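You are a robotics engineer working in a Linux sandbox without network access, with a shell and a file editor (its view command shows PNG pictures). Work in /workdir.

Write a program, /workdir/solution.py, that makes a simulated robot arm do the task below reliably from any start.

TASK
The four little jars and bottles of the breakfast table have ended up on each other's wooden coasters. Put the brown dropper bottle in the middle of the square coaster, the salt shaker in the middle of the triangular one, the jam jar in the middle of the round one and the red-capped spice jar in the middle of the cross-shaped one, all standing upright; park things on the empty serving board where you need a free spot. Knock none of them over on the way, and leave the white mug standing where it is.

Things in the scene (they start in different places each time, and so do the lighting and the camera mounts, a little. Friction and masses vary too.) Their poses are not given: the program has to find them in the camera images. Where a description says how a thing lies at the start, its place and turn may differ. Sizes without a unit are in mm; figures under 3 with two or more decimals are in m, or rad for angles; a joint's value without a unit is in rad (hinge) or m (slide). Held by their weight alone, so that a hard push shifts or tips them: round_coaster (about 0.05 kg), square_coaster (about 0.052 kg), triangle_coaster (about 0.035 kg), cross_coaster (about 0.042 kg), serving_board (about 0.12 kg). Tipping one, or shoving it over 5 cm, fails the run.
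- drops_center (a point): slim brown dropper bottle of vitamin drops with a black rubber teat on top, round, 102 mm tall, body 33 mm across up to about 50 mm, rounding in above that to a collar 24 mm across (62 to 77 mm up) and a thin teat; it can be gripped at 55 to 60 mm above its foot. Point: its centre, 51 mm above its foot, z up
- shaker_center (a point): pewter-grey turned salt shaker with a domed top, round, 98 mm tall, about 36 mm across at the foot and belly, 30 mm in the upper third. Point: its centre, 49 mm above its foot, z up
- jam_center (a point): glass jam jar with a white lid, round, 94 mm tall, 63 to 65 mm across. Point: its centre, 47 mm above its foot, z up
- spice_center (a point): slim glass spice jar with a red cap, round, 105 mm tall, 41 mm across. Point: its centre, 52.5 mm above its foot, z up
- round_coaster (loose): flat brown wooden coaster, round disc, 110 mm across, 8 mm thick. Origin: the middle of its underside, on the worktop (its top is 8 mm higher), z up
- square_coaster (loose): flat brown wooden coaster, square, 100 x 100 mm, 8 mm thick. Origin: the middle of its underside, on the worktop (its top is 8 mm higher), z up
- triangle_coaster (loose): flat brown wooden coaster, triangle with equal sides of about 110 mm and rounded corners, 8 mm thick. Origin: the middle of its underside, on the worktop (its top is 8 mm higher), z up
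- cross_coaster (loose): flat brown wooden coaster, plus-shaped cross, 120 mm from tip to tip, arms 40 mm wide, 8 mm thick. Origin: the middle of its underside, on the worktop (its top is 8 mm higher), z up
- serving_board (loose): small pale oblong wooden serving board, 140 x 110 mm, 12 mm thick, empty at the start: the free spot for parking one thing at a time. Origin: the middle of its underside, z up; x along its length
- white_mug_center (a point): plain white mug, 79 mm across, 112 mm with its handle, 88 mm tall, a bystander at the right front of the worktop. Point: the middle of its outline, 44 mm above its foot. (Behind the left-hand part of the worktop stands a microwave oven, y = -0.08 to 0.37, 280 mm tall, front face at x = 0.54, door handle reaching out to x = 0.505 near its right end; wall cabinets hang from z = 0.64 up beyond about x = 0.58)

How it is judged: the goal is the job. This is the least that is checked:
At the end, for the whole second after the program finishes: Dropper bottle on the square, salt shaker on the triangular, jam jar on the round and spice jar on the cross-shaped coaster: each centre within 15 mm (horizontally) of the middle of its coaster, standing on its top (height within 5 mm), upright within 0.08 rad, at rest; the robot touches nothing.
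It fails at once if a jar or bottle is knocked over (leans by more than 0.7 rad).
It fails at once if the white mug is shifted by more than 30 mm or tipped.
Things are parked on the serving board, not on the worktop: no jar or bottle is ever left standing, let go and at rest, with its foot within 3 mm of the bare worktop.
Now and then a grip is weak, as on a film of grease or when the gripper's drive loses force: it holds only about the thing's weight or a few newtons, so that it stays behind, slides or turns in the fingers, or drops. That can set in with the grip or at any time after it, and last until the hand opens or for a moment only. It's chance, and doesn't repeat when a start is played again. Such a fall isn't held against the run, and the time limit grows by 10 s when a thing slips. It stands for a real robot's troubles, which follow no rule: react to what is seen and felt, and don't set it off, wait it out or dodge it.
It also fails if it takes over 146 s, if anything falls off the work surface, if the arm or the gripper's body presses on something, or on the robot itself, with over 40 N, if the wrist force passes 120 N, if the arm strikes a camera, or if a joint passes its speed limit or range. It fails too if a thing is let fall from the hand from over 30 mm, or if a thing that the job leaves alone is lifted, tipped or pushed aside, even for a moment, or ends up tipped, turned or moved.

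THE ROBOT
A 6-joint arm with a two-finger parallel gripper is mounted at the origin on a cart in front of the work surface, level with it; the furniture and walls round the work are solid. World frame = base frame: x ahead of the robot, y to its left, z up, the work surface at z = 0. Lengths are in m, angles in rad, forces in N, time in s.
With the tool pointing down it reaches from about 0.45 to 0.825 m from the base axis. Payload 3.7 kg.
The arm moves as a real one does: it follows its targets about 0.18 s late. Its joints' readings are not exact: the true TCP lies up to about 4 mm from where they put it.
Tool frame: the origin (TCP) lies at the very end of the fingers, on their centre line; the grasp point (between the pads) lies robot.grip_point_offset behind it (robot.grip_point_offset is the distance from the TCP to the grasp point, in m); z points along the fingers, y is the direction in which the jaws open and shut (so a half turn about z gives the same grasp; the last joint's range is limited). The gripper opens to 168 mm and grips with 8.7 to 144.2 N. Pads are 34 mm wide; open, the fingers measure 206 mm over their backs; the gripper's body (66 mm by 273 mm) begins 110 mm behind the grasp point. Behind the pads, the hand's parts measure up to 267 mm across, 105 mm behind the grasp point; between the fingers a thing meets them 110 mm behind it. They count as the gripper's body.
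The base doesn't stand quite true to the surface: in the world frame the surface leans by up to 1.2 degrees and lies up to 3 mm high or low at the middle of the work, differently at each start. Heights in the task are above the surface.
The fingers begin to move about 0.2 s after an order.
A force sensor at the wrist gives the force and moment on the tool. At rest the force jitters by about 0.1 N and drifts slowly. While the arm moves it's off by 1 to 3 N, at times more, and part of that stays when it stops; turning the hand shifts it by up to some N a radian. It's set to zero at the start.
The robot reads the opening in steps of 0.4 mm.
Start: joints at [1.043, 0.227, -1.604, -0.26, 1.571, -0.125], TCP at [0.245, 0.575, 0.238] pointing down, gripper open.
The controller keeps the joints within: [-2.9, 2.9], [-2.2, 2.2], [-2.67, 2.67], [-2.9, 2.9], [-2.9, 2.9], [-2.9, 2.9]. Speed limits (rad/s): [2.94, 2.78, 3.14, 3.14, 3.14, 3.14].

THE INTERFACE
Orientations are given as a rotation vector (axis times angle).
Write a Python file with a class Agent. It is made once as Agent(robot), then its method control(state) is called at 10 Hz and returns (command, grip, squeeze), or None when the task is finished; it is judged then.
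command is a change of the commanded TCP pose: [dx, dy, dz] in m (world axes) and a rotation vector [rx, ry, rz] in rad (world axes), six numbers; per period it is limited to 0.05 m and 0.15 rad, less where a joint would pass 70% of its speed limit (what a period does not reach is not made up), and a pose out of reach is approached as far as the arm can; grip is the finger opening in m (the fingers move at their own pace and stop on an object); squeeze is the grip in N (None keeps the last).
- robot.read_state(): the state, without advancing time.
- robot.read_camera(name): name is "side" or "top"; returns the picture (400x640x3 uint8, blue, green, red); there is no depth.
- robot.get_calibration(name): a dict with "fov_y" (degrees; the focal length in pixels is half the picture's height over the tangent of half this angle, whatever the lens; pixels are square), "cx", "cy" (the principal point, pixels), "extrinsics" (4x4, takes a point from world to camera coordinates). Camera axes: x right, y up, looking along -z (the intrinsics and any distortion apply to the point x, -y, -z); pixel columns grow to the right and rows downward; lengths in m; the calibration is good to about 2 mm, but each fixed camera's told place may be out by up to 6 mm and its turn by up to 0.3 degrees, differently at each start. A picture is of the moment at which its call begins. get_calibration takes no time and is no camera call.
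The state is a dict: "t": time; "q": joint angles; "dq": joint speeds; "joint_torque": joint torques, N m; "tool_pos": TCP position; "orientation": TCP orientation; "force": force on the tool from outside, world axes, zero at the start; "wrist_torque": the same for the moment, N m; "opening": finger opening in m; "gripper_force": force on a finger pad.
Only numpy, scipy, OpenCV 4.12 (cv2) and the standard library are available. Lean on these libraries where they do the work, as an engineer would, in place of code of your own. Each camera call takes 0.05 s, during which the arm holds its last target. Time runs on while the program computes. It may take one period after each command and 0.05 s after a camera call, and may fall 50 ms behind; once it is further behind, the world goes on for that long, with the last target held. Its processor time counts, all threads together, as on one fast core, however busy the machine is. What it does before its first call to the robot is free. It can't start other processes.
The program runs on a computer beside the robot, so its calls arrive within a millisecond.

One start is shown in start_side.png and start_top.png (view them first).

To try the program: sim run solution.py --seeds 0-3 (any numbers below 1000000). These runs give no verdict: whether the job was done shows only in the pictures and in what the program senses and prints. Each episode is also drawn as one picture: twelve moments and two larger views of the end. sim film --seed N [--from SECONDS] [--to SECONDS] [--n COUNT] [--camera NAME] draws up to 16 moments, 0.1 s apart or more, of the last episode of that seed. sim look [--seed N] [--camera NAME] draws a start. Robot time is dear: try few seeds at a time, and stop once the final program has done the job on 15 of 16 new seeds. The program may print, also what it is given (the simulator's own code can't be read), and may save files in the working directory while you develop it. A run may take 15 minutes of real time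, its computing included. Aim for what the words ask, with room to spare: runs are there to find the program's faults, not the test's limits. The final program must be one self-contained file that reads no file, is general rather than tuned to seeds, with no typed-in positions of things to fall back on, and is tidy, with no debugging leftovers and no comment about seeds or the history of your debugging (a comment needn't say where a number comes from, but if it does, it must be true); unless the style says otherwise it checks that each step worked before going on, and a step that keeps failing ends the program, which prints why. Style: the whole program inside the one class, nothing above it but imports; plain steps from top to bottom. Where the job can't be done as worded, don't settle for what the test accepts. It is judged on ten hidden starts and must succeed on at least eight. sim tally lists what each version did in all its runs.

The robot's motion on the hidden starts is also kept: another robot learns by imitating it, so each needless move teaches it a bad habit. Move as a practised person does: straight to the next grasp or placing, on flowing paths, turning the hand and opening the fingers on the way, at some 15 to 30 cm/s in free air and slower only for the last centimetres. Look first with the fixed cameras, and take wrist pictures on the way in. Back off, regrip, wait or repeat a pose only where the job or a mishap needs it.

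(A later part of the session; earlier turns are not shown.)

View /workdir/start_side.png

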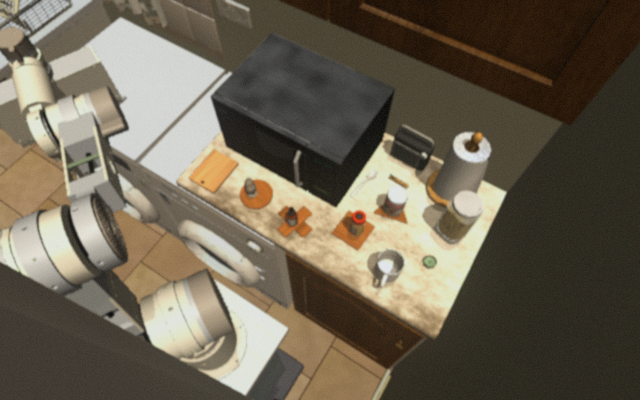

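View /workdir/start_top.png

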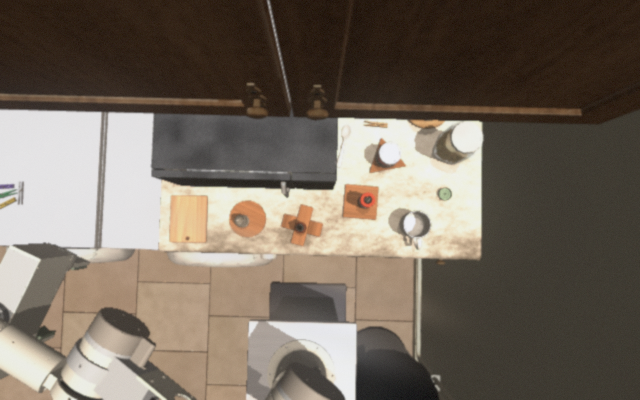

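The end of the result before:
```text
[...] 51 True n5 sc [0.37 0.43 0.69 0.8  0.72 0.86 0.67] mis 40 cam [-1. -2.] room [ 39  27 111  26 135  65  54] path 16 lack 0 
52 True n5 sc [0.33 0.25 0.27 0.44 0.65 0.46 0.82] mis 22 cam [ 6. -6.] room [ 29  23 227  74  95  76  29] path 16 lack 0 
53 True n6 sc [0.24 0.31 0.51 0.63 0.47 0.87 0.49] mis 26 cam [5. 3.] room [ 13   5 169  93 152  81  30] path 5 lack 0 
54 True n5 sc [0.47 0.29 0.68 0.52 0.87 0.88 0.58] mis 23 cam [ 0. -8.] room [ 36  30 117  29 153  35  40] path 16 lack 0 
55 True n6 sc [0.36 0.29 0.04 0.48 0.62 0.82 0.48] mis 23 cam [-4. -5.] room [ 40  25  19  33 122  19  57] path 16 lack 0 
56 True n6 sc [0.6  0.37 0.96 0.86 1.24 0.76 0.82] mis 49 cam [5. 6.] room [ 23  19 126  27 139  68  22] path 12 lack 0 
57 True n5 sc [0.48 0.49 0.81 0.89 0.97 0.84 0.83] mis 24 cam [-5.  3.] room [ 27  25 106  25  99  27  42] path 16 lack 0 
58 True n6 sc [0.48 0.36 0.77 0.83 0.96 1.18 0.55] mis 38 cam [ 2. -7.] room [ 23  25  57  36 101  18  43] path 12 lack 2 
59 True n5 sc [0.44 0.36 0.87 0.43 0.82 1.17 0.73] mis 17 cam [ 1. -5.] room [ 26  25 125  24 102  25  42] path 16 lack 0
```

View /workdir/m_top0.png

View /workdir/m_top1.png

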